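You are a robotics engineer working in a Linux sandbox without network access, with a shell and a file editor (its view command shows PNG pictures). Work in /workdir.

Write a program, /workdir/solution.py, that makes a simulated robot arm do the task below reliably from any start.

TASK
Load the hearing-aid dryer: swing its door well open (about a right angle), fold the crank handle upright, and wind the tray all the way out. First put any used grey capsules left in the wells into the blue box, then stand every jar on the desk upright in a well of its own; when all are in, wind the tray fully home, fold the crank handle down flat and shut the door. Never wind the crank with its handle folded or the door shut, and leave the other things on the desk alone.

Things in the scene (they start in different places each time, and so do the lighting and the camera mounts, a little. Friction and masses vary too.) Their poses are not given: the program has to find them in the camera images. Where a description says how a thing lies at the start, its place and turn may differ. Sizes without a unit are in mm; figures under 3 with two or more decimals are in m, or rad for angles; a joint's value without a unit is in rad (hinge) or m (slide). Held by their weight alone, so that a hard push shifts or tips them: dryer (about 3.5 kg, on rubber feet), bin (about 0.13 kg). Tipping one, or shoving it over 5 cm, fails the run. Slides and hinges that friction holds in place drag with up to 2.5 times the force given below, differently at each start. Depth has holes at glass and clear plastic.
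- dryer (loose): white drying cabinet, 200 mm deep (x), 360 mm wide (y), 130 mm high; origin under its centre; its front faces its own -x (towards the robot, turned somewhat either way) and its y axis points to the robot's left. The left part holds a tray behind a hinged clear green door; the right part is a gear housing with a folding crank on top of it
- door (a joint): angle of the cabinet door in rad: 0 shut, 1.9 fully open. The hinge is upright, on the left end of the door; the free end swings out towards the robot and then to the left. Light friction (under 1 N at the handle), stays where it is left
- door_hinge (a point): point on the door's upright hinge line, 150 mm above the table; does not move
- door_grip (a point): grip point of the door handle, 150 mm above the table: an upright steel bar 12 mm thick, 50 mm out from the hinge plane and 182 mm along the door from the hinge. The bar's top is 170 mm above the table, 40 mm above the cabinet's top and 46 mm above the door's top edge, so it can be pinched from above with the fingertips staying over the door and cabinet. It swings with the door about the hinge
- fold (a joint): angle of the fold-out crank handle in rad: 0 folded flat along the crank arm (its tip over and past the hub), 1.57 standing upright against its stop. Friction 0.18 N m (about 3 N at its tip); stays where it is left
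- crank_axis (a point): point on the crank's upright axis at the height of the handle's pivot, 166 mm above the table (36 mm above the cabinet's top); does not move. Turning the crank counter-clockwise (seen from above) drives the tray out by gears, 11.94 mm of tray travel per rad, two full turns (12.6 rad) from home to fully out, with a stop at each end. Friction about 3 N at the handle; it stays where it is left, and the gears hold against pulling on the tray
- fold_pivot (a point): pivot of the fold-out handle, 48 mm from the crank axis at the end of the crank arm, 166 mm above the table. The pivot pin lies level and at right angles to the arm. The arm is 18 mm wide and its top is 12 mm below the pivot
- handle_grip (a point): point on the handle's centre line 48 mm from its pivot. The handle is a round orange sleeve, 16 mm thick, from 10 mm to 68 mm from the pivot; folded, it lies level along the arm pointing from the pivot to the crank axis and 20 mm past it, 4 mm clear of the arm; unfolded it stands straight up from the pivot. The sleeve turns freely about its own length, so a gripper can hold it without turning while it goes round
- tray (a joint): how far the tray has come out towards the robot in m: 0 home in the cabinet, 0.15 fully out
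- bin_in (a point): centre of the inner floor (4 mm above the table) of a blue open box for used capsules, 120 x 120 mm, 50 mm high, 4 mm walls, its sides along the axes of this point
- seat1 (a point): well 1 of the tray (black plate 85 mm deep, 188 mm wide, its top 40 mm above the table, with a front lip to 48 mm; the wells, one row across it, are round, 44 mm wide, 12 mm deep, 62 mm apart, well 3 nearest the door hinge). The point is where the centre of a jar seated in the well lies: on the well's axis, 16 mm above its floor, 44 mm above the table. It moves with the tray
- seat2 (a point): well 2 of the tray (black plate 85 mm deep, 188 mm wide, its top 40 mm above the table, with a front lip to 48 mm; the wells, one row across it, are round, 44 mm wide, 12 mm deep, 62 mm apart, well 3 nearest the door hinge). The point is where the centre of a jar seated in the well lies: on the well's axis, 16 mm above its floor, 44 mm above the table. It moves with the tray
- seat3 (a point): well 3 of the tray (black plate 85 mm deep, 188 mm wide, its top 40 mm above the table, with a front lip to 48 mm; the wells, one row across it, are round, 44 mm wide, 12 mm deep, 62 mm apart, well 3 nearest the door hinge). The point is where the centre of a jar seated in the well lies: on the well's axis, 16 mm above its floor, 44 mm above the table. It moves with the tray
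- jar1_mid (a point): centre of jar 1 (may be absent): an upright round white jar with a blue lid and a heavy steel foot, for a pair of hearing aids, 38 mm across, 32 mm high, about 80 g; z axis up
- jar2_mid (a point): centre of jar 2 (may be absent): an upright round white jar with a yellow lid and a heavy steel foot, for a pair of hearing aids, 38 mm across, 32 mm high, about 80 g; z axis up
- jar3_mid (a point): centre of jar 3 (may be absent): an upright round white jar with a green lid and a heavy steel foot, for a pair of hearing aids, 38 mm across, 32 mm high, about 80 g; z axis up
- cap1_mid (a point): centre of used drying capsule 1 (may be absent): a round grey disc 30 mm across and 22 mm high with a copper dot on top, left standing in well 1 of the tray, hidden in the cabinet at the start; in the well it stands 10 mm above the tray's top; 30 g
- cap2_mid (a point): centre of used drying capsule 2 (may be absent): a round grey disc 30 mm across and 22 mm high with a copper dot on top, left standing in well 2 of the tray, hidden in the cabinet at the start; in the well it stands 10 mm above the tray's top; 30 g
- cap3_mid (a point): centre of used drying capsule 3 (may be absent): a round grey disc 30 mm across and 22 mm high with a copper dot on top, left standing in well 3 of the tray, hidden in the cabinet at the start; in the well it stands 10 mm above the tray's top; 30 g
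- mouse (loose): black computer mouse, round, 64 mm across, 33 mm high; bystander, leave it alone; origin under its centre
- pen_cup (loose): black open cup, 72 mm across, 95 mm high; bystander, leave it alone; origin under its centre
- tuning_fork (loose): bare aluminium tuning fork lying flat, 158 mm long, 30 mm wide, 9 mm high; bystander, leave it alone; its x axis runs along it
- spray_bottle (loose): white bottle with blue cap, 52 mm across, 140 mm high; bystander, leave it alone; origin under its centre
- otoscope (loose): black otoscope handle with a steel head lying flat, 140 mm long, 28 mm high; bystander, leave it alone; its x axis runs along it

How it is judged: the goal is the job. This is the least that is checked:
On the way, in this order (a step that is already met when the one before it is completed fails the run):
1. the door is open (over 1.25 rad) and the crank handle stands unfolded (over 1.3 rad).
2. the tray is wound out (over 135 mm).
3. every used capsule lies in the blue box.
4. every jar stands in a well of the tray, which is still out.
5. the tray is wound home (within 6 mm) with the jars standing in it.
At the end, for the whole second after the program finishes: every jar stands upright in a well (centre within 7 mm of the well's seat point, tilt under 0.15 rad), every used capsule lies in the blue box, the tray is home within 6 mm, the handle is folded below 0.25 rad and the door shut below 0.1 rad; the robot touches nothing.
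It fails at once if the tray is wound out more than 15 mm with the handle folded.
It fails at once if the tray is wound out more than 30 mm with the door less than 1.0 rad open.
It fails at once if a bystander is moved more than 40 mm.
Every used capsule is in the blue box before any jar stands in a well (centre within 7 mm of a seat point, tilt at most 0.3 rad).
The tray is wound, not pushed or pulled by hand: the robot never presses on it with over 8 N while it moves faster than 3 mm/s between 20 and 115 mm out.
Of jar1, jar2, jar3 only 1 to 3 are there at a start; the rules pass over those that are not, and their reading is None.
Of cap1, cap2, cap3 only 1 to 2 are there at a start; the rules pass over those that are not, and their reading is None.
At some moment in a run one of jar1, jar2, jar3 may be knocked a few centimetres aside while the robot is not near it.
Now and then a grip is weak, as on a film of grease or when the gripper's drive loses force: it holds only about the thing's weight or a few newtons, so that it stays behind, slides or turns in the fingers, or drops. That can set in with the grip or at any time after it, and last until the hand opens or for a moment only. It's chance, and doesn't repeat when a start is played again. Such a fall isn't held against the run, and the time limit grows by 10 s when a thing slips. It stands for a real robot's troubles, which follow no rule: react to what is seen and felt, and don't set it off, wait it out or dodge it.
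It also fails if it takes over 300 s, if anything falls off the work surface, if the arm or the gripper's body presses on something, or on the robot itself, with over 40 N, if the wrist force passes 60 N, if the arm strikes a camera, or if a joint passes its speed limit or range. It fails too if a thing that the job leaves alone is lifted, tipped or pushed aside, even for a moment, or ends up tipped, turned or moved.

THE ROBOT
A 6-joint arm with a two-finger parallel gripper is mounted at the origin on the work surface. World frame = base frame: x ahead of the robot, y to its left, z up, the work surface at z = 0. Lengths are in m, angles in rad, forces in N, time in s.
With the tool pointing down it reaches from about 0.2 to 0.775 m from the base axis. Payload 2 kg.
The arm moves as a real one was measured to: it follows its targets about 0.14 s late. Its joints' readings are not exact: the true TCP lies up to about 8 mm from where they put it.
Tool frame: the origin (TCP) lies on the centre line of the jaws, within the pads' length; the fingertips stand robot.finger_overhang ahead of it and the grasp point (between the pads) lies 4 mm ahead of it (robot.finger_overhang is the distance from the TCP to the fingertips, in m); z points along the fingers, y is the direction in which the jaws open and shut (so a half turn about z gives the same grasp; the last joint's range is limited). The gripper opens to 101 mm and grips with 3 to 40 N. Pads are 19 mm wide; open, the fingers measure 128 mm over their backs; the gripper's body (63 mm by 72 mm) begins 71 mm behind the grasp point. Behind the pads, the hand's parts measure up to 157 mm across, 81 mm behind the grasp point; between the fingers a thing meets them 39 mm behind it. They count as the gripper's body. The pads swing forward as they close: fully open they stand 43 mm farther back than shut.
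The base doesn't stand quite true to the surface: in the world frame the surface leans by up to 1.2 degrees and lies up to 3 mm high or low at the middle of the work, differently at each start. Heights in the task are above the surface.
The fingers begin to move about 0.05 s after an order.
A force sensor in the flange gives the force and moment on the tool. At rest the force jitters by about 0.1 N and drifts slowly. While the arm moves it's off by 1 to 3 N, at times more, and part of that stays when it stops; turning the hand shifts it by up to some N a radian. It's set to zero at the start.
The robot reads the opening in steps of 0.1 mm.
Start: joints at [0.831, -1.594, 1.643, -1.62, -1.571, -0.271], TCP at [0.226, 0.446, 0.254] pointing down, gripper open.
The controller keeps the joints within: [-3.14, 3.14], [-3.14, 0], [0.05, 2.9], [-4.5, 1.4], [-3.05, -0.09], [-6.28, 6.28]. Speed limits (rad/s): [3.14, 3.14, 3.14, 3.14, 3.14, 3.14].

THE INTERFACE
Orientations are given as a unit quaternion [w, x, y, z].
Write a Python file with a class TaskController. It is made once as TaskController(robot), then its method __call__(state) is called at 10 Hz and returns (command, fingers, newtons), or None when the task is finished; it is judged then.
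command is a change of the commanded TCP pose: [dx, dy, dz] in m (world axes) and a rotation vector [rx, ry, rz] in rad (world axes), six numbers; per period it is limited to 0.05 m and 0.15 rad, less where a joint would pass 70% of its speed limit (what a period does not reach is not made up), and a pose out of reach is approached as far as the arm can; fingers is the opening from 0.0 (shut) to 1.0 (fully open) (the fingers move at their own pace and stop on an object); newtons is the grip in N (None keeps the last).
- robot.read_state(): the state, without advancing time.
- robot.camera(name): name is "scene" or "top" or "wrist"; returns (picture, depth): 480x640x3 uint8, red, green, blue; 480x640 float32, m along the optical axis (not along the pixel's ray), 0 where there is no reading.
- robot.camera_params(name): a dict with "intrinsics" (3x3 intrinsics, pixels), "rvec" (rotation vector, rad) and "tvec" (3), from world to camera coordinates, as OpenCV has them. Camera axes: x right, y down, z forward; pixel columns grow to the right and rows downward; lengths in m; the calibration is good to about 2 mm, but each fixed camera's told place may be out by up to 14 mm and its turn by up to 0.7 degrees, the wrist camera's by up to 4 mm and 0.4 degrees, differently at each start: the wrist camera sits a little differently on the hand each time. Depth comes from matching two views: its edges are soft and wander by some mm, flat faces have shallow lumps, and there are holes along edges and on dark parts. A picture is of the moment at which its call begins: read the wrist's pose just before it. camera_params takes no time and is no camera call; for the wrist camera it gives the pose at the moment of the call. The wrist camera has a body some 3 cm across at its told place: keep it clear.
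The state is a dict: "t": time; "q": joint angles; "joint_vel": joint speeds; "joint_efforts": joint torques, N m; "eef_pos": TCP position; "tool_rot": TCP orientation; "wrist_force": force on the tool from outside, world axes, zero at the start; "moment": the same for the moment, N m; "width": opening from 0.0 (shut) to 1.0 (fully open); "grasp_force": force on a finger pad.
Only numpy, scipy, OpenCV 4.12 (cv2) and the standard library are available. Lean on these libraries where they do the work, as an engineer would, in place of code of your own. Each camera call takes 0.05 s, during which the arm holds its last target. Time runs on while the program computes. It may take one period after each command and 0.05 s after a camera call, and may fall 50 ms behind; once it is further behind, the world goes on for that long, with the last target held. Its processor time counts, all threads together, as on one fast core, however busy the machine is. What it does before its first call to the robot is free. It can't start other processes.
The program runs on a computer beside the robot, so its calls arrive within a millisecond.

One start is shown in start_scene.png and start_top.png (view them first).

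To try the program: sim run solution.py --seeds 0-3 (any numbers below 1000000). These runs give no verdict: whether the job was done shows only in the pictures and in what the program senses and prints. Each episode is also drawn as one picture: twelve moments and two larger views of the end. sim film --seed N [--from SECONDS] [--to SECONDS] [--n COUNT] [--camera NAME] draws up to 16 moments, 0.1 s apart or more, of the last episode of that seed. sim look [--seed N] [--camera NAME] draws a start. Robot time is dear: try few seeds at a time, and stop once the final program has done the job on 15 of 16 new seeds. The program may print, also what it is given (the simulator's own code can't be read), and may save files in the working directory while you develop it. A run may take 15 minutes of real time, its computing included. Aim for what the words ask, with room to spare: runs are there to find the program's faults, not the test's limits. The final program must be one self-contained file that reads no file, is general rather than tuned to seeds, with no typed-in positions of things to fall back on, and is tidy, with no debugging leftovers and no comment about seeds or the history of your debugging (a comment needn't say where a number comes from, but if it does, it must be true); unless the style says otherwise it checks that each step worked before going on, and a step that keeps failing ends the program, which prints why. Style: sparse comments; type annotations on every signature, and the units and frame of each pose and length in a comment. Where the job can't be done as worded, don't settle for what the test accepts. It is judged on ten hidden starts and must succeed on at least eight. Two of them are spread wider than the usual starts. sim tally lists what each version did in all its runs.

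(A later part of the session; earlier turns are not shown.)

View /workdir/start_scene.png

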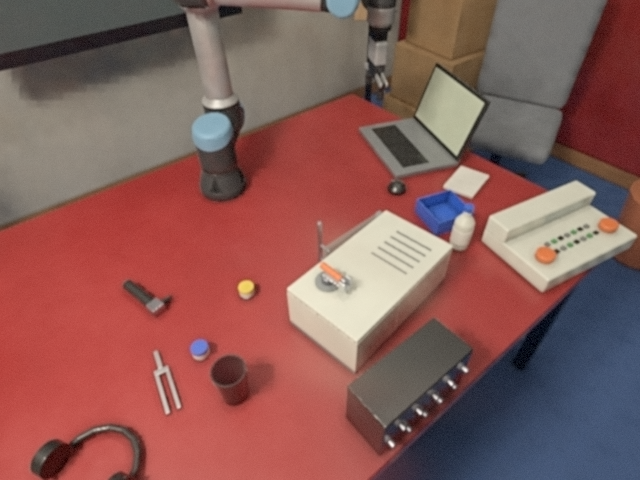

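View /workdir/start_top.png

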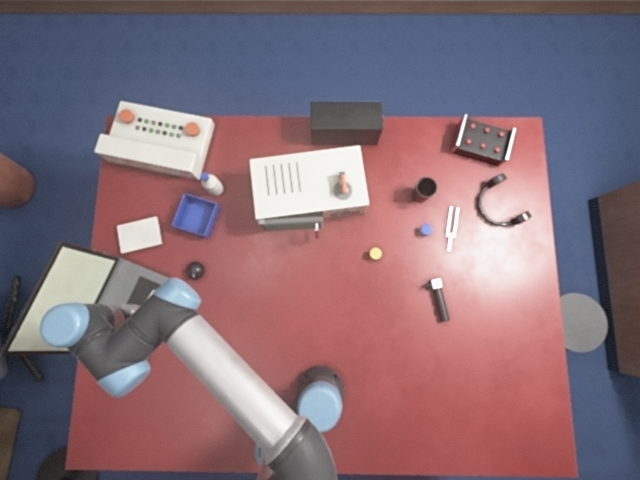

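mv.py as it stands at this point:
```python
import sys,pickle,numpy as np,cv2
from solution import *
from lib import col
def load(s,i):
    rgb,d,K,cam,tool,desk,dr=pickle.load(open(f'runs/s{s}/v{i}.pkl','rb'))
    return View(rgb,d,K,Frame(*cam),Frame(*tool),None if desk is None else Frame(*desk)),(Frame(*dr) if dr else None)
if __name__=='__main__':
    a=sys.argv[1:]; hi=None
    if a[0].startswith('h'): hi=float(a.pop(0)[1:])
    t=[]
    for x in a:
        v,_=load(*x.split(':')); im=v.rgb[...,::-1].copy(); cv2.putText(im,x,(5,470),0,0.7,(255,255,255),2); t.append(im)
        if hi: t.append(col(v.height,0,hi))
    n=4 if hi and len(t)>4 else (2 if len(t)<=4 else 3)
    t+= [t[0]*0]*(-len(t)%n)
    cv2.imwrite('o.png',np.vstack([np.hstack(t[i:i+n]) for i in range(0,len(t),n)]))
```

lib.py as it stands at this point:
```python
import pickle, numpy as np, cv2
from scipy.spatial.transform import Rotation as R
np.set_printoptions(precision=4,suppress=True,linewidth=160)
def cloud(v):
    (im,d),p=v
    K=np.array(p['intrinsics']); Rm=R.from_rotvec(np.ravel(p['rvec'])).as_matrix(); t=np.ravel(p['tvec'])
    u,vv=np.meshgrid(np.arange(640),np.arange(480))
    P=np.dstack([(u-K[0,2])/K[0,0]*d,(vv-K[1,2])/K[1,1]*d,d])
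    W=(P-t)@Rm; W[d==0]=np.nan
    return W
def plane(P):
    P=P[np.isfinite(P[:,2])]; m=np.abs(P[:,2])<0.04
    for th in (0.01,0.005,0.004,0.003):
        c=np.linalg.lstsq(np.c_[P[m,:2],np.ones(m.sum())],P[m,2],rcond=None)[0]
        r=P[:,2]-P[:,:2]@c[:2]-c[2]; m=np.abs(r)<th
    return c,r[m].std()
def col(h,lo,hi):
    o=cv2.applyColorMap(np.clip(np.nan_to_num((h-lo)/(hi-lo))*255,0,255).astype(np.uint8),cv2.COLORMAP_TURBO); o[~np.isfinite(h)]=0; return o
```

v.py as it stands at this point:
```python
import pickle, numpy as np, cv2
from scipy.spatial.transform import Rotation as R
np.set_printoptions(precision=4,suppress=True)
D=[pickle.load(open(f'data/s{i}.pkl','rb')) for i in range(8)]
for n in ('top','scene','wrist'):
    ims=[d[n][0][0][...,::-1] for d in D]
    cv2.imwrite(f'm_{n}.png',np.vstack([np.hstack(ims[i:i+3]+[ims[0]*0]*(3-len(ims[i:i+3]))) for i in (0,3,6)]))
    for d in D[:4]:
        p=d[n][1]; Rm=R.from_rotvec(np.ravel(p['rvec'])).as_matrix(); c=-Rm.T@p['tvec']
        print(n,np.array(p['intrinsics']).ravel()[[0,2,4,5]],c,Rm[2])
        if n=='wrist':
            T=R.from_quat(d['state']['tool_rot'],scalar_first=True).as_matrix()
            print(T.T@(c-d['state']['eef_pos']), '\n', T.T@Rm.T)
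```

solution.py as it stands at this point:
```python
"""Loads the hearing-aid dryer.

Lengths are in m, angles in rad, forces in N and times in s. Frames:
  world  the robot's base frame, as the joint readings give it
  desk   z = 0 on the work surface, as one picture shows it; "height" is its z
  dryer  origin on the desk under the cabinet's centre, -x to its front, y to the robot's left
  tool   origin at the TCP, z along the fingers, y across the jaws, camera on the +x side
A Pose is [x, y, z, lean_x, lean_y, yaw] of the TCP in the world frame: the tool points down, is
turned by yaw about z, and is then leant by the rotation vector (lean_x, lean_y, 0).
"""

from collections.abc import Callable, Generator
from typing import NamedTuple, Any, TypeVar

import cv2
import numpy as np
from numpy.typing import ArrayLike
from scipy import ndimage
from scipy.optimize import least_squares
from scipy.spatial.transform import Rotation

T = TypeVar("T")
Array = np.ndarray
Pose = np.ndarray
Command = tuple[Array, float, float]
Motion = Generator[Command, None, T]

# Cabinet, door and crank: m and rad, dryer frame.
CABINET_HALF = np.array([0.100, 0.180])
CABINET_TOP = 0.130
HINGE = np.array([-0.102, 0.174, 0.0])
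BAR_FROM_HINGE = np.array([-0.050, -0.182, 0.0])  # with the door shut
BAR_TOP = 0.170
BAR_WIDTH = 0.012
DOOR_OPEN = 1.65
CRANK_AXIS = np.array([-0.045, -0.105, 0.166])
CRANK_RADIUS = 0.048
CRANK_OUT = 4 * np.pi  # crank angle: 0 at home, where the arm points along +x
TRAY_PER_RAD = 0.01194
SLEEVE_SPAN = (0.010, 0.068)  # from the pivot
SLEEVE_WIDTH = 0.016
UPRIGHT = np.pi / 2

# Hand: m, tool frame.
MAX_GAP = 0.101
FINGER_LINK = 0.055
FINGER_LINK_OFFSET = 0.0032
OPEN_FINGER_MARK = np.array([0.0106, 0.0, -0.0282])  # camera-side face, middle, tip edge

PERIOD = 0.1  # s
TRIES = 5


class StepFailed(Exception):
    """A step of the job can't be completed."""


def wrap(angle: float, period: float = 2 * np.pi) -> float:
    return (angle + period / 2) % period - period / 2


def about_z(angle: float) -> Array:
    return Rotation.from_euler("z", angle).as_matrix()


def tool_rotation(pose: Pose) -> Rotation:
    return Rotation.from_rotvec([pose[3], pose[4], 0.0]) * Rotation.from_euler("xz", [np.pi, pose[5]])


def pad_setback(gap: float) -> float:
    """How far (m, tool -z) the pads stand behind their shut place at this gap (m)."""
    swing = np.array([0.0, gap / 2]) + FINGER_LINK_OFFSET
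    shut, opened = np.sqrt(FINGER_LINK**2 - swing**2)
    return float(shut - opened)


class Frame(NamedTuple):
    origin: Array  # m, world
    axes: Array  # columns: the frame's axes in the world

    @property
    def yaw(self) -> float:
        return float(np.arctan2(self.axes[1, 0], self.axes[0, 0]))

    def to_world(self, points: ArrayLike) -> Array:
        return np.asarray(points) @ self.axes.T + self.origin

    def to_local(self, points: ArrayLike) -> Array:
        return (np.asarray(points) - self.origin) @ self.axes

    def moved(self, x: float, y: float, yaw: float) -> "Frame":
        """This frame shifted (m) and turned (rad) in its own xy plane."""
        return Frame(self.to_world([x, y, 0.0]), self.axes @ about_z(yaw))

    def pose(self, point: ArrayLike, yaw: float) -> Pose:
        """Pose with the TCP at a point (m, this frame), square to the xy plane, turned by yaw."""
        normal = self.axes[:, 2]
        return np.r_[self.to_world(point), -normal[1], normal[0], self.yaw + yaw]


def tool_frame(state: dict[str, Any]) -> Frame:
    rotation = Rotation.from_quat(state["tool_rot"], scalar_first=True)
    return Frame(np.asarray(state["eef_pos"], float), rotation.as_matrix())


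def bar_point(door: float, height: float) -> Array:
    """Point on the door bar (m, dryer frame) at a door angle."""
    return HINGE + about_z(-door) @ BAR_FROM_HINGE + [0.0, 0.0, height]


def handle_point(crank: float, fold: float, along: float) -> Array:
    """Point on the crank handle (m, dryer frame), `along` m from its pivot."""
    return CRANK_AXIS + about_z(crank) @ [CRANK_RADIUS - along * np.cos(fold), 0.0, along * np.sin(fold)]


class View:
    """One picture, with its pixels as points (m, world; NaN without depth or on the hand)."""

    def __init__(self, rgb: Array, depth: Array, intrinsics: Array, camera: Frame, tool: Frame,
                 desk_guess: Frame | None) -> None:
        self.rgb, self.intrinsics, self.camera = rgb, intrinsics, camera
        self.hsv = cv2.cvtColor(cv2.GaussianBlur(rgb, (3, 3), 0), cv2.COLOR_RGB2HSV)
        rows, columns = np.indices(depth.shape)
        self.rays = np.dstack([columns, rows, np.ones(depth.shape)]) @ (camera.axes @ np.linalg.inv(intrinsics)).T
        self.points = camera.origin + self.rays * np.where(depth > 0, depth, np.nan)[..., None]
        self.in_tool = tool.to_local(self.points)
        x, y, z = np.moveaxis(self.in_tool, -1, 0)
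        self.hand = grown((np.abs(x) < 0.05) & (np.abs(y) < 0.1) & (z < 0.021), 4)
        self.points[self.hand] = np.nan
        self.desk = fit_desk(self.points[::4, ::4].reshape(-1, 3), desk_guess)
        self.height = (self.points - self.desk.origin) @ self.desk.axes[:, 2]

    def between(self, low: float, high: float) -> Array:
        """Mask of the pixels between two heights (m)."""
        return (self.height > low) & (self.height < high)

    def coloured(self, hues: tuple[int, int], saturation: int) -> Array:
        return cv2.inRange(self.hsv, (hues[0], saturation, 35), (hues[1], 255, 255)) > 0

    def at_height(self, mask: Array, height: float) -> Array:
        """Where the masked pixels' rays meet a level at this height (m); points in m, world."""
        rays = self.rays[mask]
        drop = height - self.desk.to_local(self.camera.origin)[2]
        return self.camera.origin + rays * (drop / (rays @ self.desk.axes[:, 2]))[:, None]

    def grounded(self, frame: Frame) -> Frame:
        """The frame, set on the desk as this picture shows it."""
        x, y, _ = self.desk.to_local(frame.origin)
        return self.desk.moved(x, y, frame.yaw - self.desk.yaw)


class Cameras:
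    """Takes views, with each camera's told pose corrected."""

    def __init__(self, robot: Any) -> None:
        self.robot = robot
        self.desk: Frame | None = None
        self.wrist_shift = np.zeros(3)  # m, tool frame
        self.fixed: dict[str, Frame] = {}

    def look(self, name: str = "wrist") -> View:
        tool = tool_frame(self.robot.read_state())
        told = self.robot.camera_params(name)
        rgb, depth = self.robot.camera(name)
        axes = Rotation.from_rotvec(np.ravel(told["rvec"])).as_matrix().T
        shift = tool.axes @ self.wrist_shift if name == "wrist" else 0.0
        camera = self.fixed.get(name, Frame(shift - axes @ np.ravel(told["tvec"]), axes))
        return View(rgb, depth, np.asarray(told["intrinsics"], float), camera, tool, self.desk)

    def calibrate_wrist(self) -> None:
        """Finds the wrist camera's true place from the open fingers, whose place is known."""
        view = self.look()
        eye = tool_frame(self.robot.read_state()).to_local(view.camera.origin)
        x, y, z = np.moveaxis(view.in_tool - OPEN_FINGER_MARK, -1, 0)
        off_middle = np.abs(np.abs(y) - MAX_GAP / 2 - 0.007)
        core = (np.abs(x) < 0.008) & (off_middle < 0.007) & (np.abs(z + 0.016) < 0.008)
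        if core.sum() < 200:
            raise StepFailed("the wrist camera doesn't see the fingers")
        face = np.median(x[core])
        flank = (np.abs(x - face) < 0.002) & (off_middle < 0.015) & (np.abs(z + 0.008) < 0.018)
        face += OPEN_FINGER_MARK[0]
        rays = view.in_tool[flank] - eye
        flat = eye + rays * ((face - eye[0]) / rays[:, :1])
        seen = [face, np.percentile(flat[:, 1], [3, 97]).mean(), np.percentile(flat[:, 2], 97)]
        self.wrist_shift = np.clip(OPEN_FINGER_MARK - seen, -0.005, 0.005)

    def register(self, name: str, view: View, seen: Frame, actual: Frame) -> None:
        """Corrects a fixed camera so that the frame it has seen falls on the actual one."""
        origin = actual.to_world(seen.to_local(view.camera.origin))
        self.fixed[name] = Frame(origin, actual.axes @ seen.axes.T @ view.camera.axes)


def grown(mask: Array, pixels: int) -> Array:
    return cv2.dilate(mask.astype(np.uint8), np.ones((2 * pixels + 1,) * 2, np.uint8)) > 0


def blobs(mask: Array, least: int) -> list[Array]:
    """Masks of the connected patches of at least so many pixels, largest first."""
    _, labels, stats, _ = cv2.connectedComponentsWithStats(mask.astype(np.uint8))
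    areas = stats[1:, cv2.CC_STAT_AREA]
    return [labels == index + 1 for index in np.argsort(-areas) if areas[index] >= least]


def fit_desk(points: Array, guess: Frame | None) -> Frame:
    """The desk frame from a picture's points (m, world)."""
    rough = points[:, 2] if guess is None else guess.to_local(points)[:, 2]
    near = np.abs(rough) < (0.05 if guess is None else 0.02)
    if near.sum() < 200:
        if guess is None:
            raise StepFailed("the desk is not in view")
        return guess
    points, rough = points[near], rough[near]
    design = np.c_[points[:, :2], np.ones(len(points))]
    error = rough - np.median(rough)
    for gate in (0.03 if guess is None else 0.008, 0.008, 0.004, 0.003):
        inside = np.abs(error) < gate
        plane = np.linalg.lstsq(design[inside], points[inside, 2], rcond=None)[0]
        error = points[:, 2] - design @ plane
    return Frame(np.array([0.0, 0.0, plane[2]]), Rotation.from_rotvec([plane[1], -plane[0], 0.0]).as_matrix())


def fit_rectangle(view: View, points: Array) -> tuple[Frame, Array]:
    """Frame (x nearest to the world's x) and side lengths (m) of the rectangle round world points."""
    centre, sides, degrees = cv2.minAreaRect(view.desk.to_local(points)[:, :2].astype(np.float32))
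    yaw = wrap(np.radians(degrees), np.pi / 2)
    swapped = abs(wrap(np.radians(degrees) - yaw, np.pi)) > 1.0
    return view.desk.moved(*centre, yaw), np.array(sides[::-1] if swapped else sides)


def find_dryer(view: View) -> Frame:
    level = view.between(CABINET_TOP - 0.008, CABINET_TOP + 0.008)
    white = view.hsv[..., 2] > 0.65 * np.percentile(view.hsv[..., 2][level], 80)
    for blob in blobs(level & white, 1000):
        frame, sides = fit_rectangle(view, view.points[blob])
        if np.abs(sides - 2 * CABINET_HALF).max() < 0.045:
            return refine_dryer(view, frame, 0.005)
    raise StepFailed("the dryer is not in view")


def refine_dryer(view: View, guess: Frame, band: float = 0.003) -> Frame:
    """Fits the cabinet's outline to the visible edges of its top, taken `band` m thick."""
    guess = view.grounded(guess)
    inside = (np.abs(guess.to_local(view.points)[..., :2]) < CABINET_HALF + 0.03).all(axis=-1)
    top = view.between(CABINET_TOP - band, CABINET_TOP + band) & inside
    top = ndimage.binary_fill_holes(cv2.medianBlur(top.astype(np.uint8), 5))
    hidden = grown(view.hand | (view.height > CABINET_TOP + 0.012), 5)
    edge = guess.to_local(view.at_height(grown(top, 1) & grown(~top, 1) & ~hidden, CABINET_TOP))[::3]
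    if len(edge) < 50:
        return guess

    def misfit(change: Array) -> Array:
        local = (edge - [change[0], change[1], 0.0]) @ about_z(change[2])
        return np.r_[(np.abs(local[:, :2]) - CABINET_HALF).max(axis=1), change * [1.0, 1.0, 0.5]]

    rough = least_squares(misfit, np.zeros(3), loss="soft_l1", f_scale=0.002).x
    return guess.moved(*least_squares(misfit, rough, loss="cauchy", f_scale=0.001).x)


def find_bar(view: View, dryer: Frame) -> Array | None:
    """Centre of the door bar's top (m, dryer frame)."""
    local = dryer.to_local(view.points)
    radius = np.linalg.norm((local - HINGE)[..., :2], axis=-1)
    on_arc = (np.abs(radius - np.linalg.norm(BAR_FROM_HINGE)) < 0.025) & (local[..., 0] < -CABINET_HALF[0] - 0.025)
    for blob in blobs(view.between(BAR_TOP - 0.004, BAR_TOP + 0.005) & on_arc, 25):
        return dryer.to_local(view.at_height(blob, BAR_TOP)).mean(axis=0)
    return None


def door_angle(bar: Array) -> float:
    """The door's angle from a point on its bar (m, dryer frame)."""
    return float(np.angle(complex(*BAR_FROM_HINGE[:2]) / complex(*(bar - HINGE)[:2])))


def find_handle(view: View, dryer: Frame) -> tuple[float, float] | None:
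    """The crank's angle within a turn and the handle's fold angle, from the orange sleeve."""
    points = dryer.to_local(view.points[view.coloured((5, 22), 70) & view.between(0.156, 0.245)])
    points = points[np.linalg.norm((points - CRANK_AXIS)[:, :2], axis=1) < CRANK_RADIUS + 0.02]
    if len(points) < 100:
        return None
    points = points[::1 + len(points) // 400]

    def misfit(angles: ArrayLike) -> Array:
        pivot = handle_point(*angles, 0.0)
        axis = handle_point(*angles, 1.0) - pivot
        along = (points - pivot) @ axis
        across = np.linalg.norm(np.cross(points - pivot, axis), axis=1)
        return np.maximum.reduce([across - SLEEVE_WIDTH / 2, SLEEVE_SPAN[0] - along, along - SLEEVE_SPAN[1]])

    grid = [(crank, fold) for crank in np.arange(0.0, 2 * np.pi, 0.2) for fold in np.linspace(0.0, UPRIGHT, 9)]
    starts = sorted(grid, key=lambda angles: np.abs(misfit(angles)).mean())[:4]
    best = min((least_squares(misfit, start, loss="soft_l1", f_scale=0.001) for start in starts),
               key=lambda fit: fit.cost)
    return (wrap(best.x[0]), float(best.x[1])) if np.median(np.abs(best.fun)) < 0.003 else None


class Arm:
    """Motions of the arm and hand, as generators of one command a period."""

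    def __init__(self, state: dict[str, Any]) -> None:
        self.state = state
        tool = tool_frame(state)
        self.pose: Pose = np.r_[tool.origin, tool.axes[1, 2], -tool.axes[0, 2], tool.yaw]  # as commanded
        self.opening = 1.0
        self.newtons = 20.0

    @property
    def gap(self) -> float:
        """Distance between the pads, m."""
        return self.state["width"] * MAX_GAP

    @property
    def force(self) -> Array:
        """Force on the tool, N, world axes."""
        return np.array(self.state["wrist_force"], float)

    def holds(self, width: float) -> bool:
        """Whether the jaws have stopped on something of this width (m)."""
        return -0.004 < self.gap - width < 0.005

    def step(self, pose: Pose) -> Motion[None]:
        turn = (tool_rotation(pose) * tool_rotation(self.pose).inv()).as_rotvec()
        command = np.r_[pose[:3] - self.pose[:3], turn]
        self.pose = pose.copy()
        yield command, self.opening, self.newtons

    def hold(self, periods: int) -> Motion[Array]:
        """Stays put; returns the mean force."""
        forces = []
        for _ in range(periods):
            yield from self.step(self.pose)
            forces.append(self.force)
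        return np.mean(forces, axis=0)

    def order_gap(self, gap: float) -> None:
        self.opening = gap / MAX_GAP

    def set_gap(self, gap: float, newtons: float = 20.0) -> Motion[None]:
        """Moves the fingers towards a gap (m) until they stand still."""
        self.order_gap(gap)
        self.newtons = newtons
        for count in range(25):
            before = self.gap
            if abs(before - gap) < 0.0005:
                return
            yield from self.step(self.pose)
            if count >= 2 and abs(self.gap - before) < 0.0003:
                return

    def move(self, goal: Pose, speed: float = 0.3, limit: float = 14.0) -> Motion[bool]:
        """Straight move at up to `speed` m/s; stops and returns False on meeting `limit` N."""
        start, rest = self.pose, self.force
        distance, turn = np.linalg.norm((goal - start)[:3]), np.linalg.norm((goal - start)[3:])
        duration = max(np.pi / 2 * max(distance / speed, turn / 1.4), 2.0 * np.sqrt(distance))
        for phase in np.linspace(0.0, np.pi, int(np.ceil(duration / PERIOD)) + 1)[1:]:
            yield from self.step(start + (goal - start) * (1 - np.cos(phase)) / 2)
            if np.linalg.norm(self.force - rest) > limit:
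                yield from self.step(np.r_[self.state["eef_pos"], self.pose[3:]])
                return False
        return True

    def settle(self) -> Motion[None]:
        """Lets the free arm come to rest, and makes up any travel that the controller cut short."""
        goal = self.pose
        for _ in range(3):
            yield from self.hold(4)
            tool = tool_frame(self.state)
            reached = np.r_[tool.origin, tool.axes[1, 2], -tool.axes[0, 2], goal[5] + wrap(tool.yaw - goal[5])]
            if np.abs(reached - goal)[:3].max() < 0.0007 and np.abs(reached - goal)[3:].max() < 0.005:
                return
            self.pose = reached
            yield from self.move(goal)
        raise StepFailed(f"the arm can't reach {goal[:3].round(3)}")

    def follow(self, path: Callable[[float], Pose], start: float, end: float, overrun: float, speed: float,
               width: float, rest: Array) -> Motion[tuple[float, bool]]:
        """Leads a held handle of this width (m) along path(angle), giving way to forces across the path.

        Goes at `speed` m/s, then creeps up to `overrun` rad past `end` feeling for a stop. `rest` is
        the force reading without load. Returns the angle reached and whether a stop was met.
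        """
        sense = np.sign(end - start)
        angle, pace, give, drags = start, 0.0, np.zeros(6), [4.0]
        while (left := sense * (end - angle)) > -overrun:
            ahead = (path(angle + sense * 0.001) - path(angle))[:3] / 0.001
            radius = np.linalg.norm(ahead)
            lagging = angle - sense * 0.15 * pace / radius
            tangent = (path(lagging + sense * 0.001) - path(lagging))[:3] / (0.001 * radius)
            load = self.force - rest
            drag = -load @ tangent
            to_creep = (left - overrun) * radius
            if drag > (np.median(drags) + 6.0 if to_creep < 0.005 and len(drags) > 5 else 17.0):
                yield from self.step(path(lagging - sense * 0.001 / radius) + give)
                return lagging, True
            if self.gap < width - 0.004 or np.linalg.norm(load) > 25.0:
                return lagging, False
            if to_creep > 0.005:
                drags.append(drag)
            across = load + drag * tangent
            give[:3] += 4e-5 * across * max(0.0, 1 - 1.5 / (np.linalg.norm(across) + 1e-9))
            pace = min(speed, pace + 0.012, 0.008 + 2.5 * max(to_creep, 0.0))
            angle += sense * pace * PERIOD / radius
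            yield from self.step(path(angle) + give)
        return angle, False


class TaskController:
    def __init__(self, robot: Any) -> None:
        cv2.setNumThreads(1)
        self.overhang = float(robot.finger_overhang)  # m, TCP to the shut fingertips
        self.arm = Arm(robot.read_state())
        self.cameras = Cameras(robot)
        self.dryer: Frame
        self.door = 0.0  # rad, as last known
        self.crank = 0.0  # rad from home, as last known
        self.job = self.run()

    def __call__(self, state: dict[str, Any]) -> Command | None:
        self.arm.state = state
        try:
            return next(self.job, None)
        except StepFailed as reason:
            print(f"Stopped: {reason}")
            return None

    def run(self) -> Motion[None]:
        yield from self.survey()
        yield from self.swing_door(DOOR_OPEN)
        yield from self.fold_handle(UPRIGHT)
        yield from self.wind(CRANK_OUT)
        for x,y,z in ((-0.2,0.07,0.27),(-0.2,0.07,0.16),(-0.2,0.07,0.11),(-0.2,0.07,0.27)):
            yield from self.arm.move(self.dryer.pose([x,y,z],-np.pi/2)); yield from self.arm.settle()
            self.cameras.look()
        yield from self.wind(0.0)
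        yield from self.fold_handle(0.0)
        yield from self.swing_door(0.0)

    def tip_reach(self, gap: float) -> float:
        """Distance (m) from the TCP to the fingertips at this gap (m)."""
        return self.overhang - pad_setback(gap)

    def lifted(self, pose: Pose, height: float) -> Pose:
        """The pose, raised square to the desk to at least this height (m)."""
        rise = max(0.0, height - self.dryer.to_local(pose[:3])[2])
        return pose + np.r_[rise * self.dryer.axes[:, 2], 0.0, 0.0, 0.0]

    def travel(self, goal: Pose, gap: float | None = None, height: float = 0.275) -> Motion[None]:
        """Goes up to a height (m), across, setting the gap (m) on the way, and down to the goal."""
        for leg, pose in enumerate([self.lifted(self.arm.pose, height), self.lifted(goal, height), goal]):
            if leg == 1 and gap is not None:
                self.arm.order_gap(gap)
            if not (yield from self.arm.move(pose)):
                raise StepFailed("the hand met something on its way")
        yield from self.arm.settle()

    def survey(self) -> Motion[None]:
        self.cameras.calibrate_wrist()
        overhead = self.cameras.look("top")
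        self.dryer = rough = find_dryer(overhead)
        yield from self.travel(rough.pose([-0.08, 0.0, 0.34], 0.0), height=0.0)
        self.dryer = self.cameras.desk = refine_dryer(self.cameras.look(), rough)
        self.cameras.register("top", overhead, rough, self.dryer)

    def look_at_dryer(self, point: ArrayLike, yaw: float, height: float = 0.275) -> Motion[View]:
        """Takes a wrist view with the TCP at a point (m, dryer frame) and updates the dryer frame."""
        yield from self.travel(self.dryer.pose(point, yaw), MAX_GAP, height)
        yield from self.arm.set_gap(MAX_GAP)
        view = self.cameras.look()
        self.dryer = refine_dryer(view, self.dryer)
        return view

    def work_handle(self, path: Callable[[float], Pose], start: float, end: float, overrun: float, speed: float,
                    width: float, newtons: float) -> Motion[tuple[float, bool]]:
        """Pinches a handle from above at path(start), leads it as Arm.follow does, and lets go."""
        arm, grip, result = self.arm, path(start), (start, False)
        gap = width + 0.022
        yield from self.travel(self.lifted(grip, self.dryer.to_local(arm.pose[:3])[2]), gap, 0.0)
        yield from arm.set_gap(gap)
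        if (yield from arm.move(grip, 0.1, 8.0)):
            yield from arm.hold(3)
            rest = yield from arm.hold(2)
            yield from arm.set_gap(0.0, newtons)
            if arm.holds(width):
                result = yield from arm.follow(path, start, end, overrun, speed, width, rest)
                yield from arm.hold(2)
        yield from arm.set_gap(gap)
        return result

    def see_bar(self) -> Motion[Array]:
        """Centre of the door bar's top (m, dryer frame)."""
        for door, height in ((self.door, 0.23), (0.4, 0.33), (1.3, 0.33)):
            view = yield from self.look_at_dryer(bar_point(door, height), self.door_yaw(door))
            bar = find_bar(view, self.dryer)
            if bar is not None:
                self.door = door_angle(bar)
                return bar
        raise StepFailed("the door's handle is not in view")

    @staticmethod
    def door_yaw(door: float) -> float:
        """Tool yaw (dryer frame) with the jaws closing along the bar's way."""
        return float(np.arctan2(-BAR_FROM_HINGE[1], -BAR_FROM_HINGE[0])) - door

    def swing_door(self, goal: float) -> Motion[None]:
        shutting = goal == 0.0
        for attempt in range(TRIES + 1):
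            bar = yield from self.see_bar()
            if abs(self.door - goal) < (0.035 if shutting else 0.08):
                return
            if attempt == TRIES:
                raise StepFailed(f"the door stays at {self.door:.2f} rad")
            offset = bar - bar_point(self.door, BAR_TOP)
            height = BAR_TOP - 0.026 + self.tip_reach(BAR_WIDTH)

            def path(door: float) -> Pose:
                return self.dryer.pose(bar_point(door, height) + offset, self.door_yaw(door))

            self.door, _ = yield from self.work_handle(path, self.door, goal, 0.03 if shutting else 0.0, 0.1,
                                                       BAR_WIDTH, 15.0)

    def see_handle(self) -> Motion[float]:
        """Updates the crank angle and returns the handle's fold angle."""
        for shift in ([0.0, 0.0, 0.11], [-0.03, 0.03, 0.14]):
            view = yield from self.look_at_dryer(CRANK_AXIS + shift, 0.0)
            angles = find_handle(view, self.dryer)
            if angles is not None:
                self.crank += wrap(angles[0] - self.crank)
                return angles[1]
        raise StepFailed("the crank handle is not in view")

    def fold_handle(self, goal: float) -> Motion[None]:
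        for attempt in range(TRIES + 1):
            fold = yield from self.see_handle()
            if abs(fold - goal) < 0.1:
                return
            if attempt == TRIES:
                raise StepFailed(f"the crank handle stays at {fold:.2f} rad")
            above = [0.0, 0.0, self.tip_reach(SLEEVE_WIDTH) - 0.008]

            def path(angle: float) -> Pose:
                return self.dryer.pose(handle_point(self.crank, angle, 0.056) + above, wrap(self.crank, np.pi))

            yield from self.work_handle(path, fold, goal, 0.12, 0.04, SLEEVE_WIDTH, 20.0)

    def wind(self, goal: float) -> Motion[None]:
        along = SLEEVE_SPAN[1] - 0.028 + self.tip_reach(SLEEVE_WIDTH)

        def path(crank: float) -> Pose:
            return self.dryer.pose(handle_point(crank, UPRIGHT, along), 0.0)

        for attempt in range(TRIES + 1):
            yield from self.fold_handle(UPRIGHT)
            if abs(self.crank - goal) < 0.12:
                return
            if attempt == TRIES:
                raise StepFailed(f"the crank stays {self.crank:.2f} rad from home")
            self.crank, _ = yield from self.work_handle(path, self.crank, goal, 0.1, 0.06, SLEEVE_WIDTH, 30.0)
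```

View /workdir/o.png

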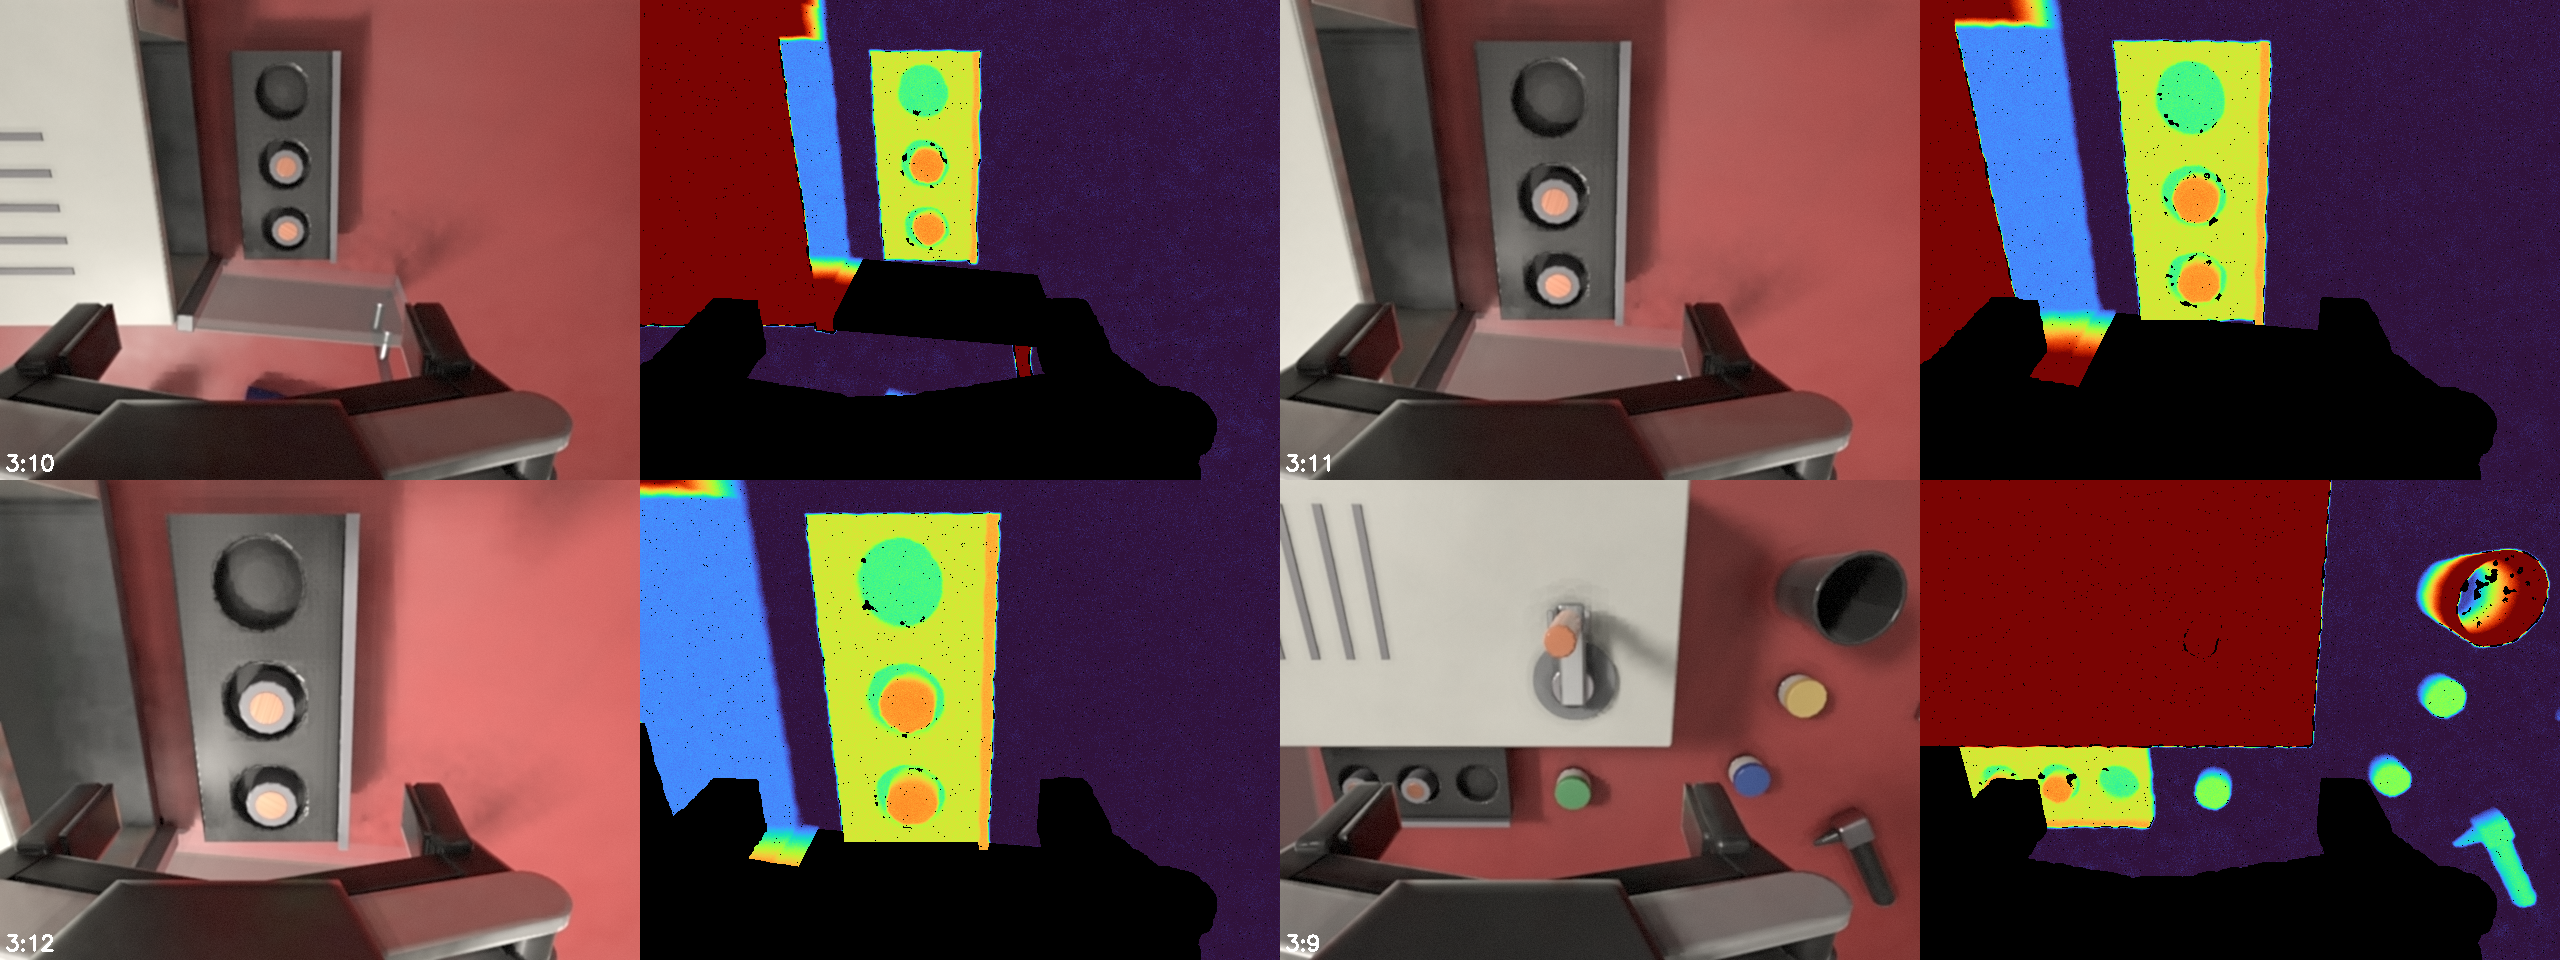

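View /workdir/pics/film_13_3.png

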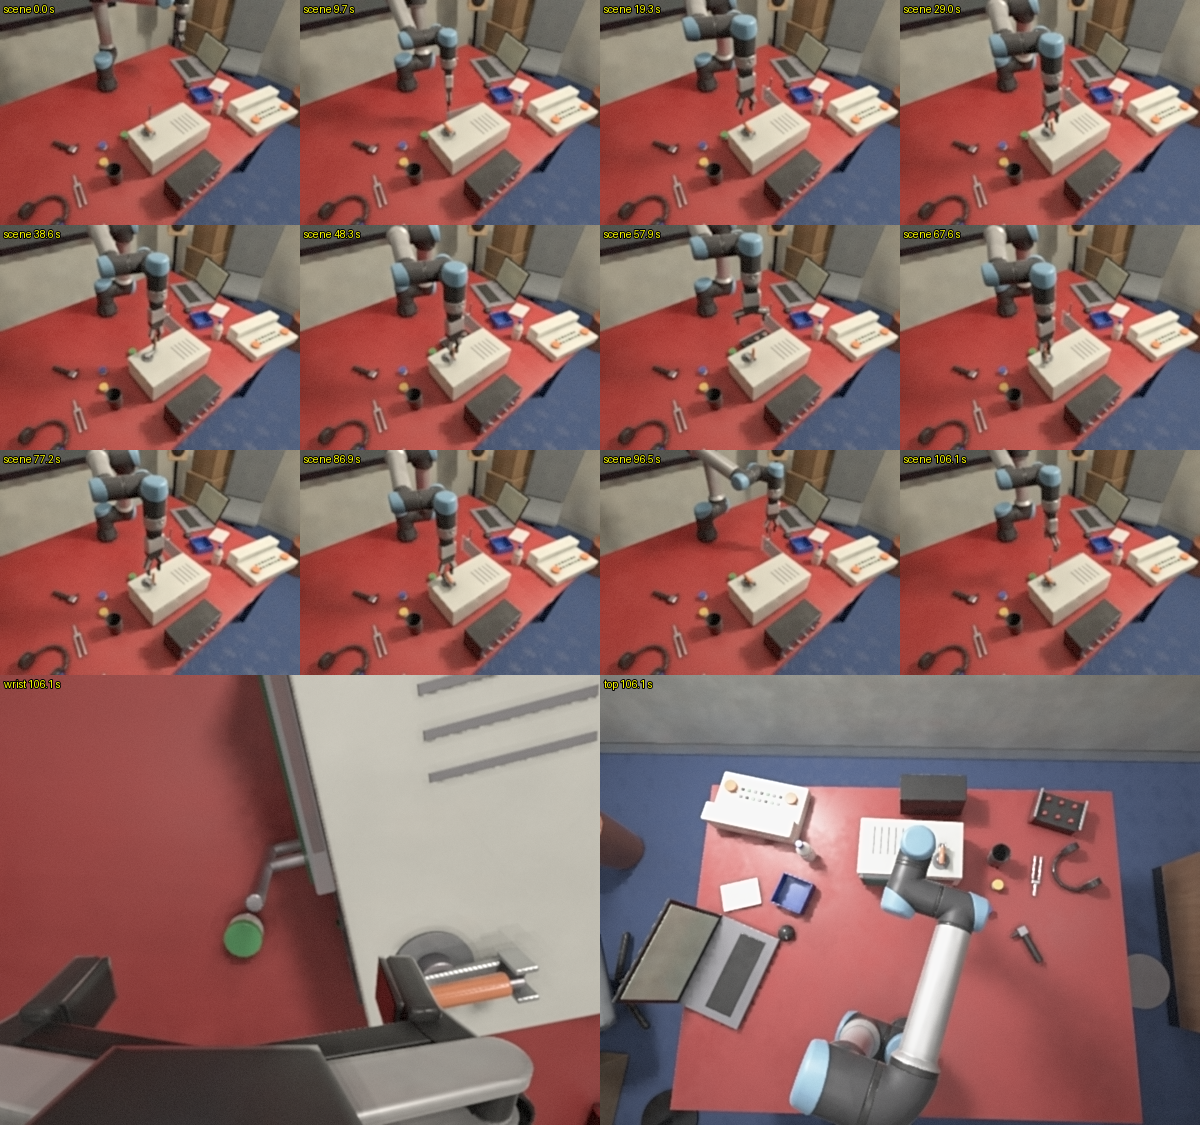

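```bash
cd /workdir; python3 - <<'E'
s=open('src/b_view.py').read()
s=s.replace('''    hidden = grown(view.hand | (view.height > CABINET_TOP + 0.012), 5)
''','''    # Depth is ragged along edges, so the top is extended as far as its shade goes on.
    shade = view.rgb[..., 1].astype(np.float32)
    core = (~grown(~top, 2)).astype(np.float32)
    own = cv2.blur(shade * core, (21, 21)) / (cv2.blur(core, (21, 21)) + 1e-6)
    top = (core > 0) | (grown(top, 4) & (np.abs(shade - own) < 0.22 * own))
    hidden = grown(view.hand | (view.height > CABINET_TOP + 0.012), 7)
''')
open('src/b_view.py','w').write(s)
E
cat src/*.py > solution.py; cat > v6.py <<'E'
from mv import *
import lib
t=[]
for i in range(1,21):
    v,d=load(3,i)
    d=find_dryer(v) if i==1 else refine_dryer(v,d)
    b=find_bar(v,d)
    print(i,d.origin,round(d.yaw,4),'bar',b,None if b is None else round(door_angle(b),3),'handle',np.array(find_handle(v,d)))
    if i in (10,11,12):
        L=d.to_local(v.points)
        m=(L[...,0]<-0.12)&(abs(L[...,1]-0.07)<0.1)
        print('  tray',np.percentile(L[m&v.between(.037,.043)],[0.5,99.5],axis=0)[:,:2].T.ravel(),'lip',np.percentile(L[m&v.between(.045,.05)&(L[...,0]<-0.21)][:,0],[2,98]))
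        for b in blobs(ndimage.binary_fill_holes(m&v.between(.02,.034)&(abs(L[...,0]+.19)<.03)),300):
            print('  well',cv2.minEnclosingCircle((d.to_local(v.at_height(b,.037))[:,:2]*1000).astype(np.float32)))
        for b in blobs(m&v.between(.047,.055)&v.coloured((5,20),60),100): print('  dot',d.to_local(v.at_height(b,.05)).mean(0),np.median(v.height[b]),np.median(v.hsv[b],axis=0))
for i in range(8):
    D=pickle.load(open(f'data/s{i}.pkl','rb'))
    for n in ('top','scene'):
        (rgb,dep),p=D[n]; ax=Rotation.from_rotvec(np.ravel(p['rvec'])).as_matrix().T
        v=View(rgb,dep,np.array(p['intrinsics']),Frame(-ax@p['tvec'],ax),tool_frame(D['state']),None); d=find_dryer(v)
        print(i,n,d.origin,round(d.yaw,3))
        for c,h in dict(b=(100,135),y=(17,35),g=(40,85)).items():
            for b in blobs(v.coloured(h,40)&v.between(.01,.06),25): print('    ',c,b.sum(),d.to_local(np.median(v.points[b],axis=0)),fit_rectangle(v,v.points[b])[1],np.median(v.hsv[b],axis=0))
E
python3 v6.py
```

```text
1 [ 0.6562 -0.0119  0.0034] -0.0426 bar None None handle None
2 [ 0.6644 -0.0019  0.0079] -0.0507 bar [-0.1527 -0.0097  0.17  ] 0.001 handle [0.0012 0.0577]
3 [ 0.6621 -0.0024  0.0082] -0.0506 bar [-0.1537 -0.0087  0.17  ] 0.008 handle [-0.0753  0.0544]
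4 [ 0.6621 -0.0008  0.0074] -0.0499 bar [-0.2776  0.2393  0.17  ] 1.659 handle None
5 [ 0.6653 -0.0015  0.0076] -0.0517 bar None None handle [-0.0527  0.0646]
6 [ 0.6653 -0.0013  0.0076] -0.0516 bar None None handle [-0.0471  1.3516]
7 [ 0.6686 -0.0022  0.0077] -0.0428 bar None None handle [-0.0283  1.5384]
8 [ 0.6684 -0.0019  0.0077] -0.0416 bar None None handle [-0.0242  1.5424]
9 [ 0.6685 -0.0021  0.0076] -0.0412 bar None None handle [-0.022   1.5404]
10 [ 0.6666 -0.0059  0.0098] -0.0459 bar None None handle None
  tray [-0.2337 -0.1442 -0.0255  0.1599] lip [-0.2334 -0.2283]
  well ((-185.78684997558594, 4.844090461730957), 22.15032958984375)
  well ((-186.06773376464844, 66.71512603759766), 22.270526885986328)
  well ((-186.6505126953125, 128.08102416992188), 22.100086212158203)
  dot [-0.188   0.0671  0.05  ] 0.050855278088863934 [  9. 102. 208.]
  dot [-0.1882  0.1277  0.05  ] 0.05054002288288649 [  9.  98. 224.]
11 [ 0.6646 -0.0015  0.0098] -0.0426 bar None None handle None
  tray [-0.2322 -0.1425 -0.0295  0.156 ] lip [-0.232  -0.2267]
  well ((-184.7930145263672, 0.7392024993896484), 22.03020668029785)
  well ((-184.49874877929688, 62.6599006652832), 21.967744827270508)
  well ((-184.56838989257812, 124.12044525146484), 22.11005210876465)
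  dot [-0.1866  0.063   0.05  ] 0.05077898872601125 [  9. 107. 232.]
  dot [-0.1866  0.1235  0.05  ] 0.05053539165896543 [  9. 102. 247.]
12 [ 0.6696 -0.0017  0.0098] -0.0401 bar None None handle None
  tray [-0.2325 -0.1477 -0.0293  0.1562] lip [-0.2377 -0.2323]
  well ((-190.04864501953125, 1.1429674625396729), 21.905439376831055)
  well ((-190.10809326171875, 62.50285720825195), 22.174203872680664)
  well ((-185.1126708984375, 122.28669738769531), 20.544958114624023)
  dot [-0.1921  0.0632  0.05  ] 0.05058837029612144 [ 13.  82. 254.]
  dot [-0.1922  0.1238  0.05  ] 0.050800722114945435 [ 14.  76. 254.]
13 [ 0.6664 -0.006   0.0098] -0.0459 bar None None handle None
14 [ 0.6685 -0.0021  0.0077] -0.0405 bar None None handle [-0.0183  1.5382]
15 [ 0.6685 -0.0021  0.0077] -0.0407 bar None None handle [-0.0243  1.5445]
16 [ 0.6687 -0.002   0.0077] -0.0416 bar None None handle [-0.0273  1.5366]
17 [ 0.6685 -0.002   0.0076] -0.0408 bar None None handle [-0.0407  0.256 ]
18 [ 0.6686 -0.002   0.0077] -0.0414 bar None None handle [-0.0444 -0.0079]
19 [ 0.6699 -0.0018  0.0076] -0.0408 bar [-0.2818  0.2394  0.17  ] 1.652 handle None
20 [ 0.6655 -0.0031  0.0082] -0.042 bar [-0.1505 -0.01    0.17  ] -0.01 handle [-0.0789 -0.0184]
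0 top [0.6528 0.0274 0.0085] 0.06
     b 488 [-0.0644  0.3408  0.0314] [0.1287 0.1227] [119.  99. 139.]
     b 89 [-0.1066 -0.341   0.0321] [0.0315 0.0426] [119.  84. 153.]
0 scene [0.6426 0.0271 0.0202] 0.068
     b 718 [-0.0759  0.3745  0.0331] [0.1176 0.1286] [122.  69. 120.]
     b 186 [-0.1046 -0.3417  0.0314] [0.0369 0.0314] [118.   92.5 163. ]
     y 100 [-0.4179  0.782   0.0504] [0.1381 0.0213] [ 22.  44. 140.]
1 top [ 0.6157 -0.0161 -0.0102] -0.161
     b 392 [-0.1921  0.3588  0.0296] [0.1253 0.1241] [118.  100.  138.5]
     b 91 [ 0.035  -0.2926  0.0301] [0.036 0.041] [118.  84. 168.]
1 scene [ 0.6286 -0.034  -0.0097] -0.159
     b 1011 [-0.198   0.3744  0.0313] [0.1866 0.1335] [116. 124. 104.]
     b 247 [ 0.0382 -0.2938  0.0327] [0.0458 0.0345] [115.  93. 182.]
     y 160 [-0.4938  0.7196  0.0313] [0.3641 0.0331] [23. 46. 82.]
     y 80 [0.1758 0.515  0.0506] [0.061  0.0772] [ 18.   45.  182.5]
     y 77 [0.1686 0.74   0.0514] [0.0622 0.0924] [ 19.  45. 166.]
     y 59 [0.0713 0.5022 0.0542] [0.0213 0.0818] [ 21.  42. 120.]
     g 26 [0.1651 0.6953 0.0511] [0.0122 0.0274] [ 43.   47.5 150.5]
     g 26 [0.1616 0.6185 0.0507] [0.0119 0.0281] [ 44.   48.5 153. ]
2 top [0.6935 0.0067 0.0111] -0.015
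     b 481 [-0.1288  0.392   0.0291] [0.1219 0.1207] [120.  94. 117.]
     y 76 [-0.2365 -0.1151  0.0302] [0.0306 0.0312] [ 21.  98. 229.]
     g 66 [-0.2334 -0.289   0.0307] [0.0286 0.0284] [ 56.   62.  143.5]
2 scene [ 0.6787  0.0133 -0.0003] -0.01
     b 906 [-0.1366  0.3997  0.0313] [0.1231 0.1414] [121. 122. 101.]
     y 520 [-0.4074  0.734   0.0427] [0.3194 0.0275] [ 20.  56. 103.]
     y 110 [-0.2339 -0.1141  0.0328] [0.0381 0.0278] [ 20. 144. 226.]
     y 52 [-0.2342 -0.2861  0.0216] [0.0545 0.0355] [ 25.   89.  135.5]
     g 116 [-0.2311 -0.2877  0.0309] [0.0395 0.0263] [ 54.  95. 147.]
3 top [ 0.6562 -0.0118  0.0034] -0.043
     b 357 [-0.1579  0.4309  0.0306] [0.1193 0.1237] [121.  91. 105.]
     b 86 [-0.1809 -0.2901  0.0321] [0.0309 0.0359] [120.  79. 167.]
     y 79 [-0.088  -0.3308  0.0329] [0.0328 0.0331] [ 21.  94. 241.]
     g 93 [-0.1741 -0.1658  0.0324] [0.0373 0.0321] [ 57.  62. 181.]
3 scene [ 0.6565 -0.0024 -0.0055] -0.039
     b 872 [-0.153   0.4319  0.0311] [0.1271 0.1299] [118. 114. 113.]
     b 143 [-0.1768 -0.2914  0.033 ] [0.0317 0.0323] [116.  99. 151.]
     y 2221 [-1.8651 -0.129   0.0342] [0.0483 0.9704] [ 22.  42. 153.]
     y 746 [-1.91    0.9167  0.0338] [0.0493 0.6831] [ 21.  44. 159.]
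     y 619 [-0.4757  0.59    0.0209] [0.2629 0.0936] [20. 41. 75.]
     y 529 [-0.4091  0.7276  0.0434] [0.3285 0.0258] [ 23.  53. 108.]
     y 379 [-0.5514  2.2791  0.0339] [0.1976 0.049 ] [ 22.  43. 138.]
     y 205 [-0.0837 -0.331   0.0327] [0.0368 0.0327] [ 20. 142. 218.]
     y 95 [0.1824 0.4797 0.0494] [0.062  0.0916] [ 18.  44. 211.]
     y 72 [0.22   0.682  0.0501] [0.0608 0.098 ] [ 18.  44. 217.]
     y 46 [0.0993 0.4497 0.0549] [0.0364 0.0838] [ 21.  41. 192.]
     y 38 [-0.1704 -0.1752  0.0227] [0.074  0.0207] [ 25.   94.  118.5]
     y 26 [0.2524 0.4863 0.0386] [0.0024 0.0689] [ 18.   42.  168.5]
     g 123 [-0.1698 -0.1675  0.0337] [0.0497 0.0284] [ 55. 101. 156.]
4 top [ 0.612  0.055 -0.011] -0.072
     b 436 [-0.0741  0.3368  0.0316] [0.1333 0.1201] [120.  94. 148.]
     b 74 [-0.1308 -0.2624  0.0306] [0.0341 0.03  ] [119.5  68.5 208. ]
     g 60 [-0.1104 -0.3913  0.0303] [0.029  0.0282] [ 55.5  59.  193. ]
4 scene [0.6107 0.0556 0.0086] -0.054
     b 606 [-0.0933  0.369   0.0318] [0.1182 0.1372] [120.  110.5  98. ]
     b 92 [-0.1308 -0.2637  0.0323] [0.028  0.0239] [123.  59. 179.]
     y 365 [-0.3946  0.6685  0.0455] [0.3428 0.0227] [ 24.  43. 148.]
     y 67 [-0.1036 -0.3942  0.0305] [0.0475 0.0376] [ 23.  50. 164.]
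     y 50 [-0.3377  0.5354  0.0233] [0.0695 0.0215] [18. 46. 82.]
     g 65 [-0.1108 -0.3924  0.0312] [0.0211 0.0196] [ 43.  44. 200.]
5 top [ 0.6551  0.0128 -0.0109] 0.014
     b 493 [-0.0596  0.3394  0.0306] [0.1301 0.1203] [119. 102. 139.]
     y 92 [-0.2756 -0.3053  0.029 ] [0.0329 0.0367] [ 20.   95.  213.5]
     g 87 [-0.2239 -0.2362  0.0307] [0.0318 0.0374] [ 58.  61. 151.]
5 scene [ 0.6544  0.0096 -0.0016] 0.034
     b 844 [-0.0744  0.3617  0.034 ] [0.125  0.1402] [117. 130. 107.]
     y 485 [-0.3553  2.298   0.0338] [0.2474 0.0527] [ 22.  44. 132.]
     y 426 [-0.3657  0.7376  0.0468] [0.3785 0.0459] [ 25.  45. 125.]
     y 155 [-0.2754 -0.3043  0.0314] [0.0441 0.0343] [ 21. 138. 207.]
     y 61 [-0.2302 -0.2344  0.021 ] [0.0602 0.0389] [ 24.  85. 120.]
     g 137 [-0.222  -0.237   0.0324] [0.0395 0.032 ] [ 56.  93. 150.]
6 top [ 0.6492 -0.0259  0.0035] -0.212
     b 484 [-0.1852  0.4007  0.0314] [0.1324 0.1244] [123.  89. 132.]
     g 69 [-0.1682 -0.3049  0.0308] [0.0276 0.03  ] [ 55.  53. 191.]
6 scene [ 0.6577 -0.0216  0.004 ] -0.202
     b 676 [-0.2016  0.4222  0.0347] [0.1192 0.1303] [124. 113.  94.]
     y 519 [-0.5408  0.6721  0.0444] [0.3459 0.0259] [ 25.  44. 170.]
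     y 450 [-1.0016  2.3637  0.0334] [0.253  0.0616] [ 18.  45. 127.]
     y 333 [-0.2799  0.6112  0.0121] [0.0862 0.1221] [ 19.  46. 208.]
     y 252 [-2.0221 -0.5418  0.025 ] [0.0426 0.3028] [ 17.  41. 111.]
     y 85 [-0.4713  0.5479  0.0226] [0.1267 0.0266] [18. 47. 91.]
     y 59 [-0.1594 -0.3101  0.0277] [0.0445 0.0368] [ 22.  49. 164.]
     y 57 [-2.2457  0.4939  0.0198] [0.0409 0.1168] [ 17.  45. 103.]
     y 47 [-2.167   0.1361  0.0262] [0.0372 0.0569] [ 17.  43. 105.]
7 top [ 0.6139 -0.0277  0.0028] -0.142
     b 438 [-0.213   0.4158  0.0303] [0.1215 0.1243] [121. 106. 115.]
     b 101 [-0.1923 -0.1224  0.0305] [0.0345 0.0352] [119.  88. 172.]
     y 94 [-0.1576 -0.3021  0.031 ] [0.0346 0.0348] [ 22.   93.5 238. ]
     g 74 [-0.0462 -0.3163  0.0312] [0.0355 0.0282] [ 56.  62. 167.]
7 scene [ 0.6199 -0.0212  0.0021] -0.153
     b 807 [-0.2148  0.4139  0.0317] [0.1624 0.1192] [128.  95. 152.]
     b 43 [-0.2117 -0.123   0.0321] [0.0378 0.0247] [121.  84. 160.]
     y 504 [-0.4575  0.7101  0.0444] [0.3467 0.0268] [ 23.  45. 122.]
     y 484 [-0.7734  2.3416  0.0337] [0.2704 0.0591] [ 18.   46.  121.5]
     y 181 [-0.167  -0.3027  0.0325] [0.044  0.0329] [ 21. 140. 222.]
     y 75 [-0.0545 -0.3159  0.0242] [0.0516 0.0376] [ 26.  84. 146.]
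     g 185 [-0.0553 -0.3174  0.0323] [0.0343 0.0319] [ 55.  95. 160.]
```

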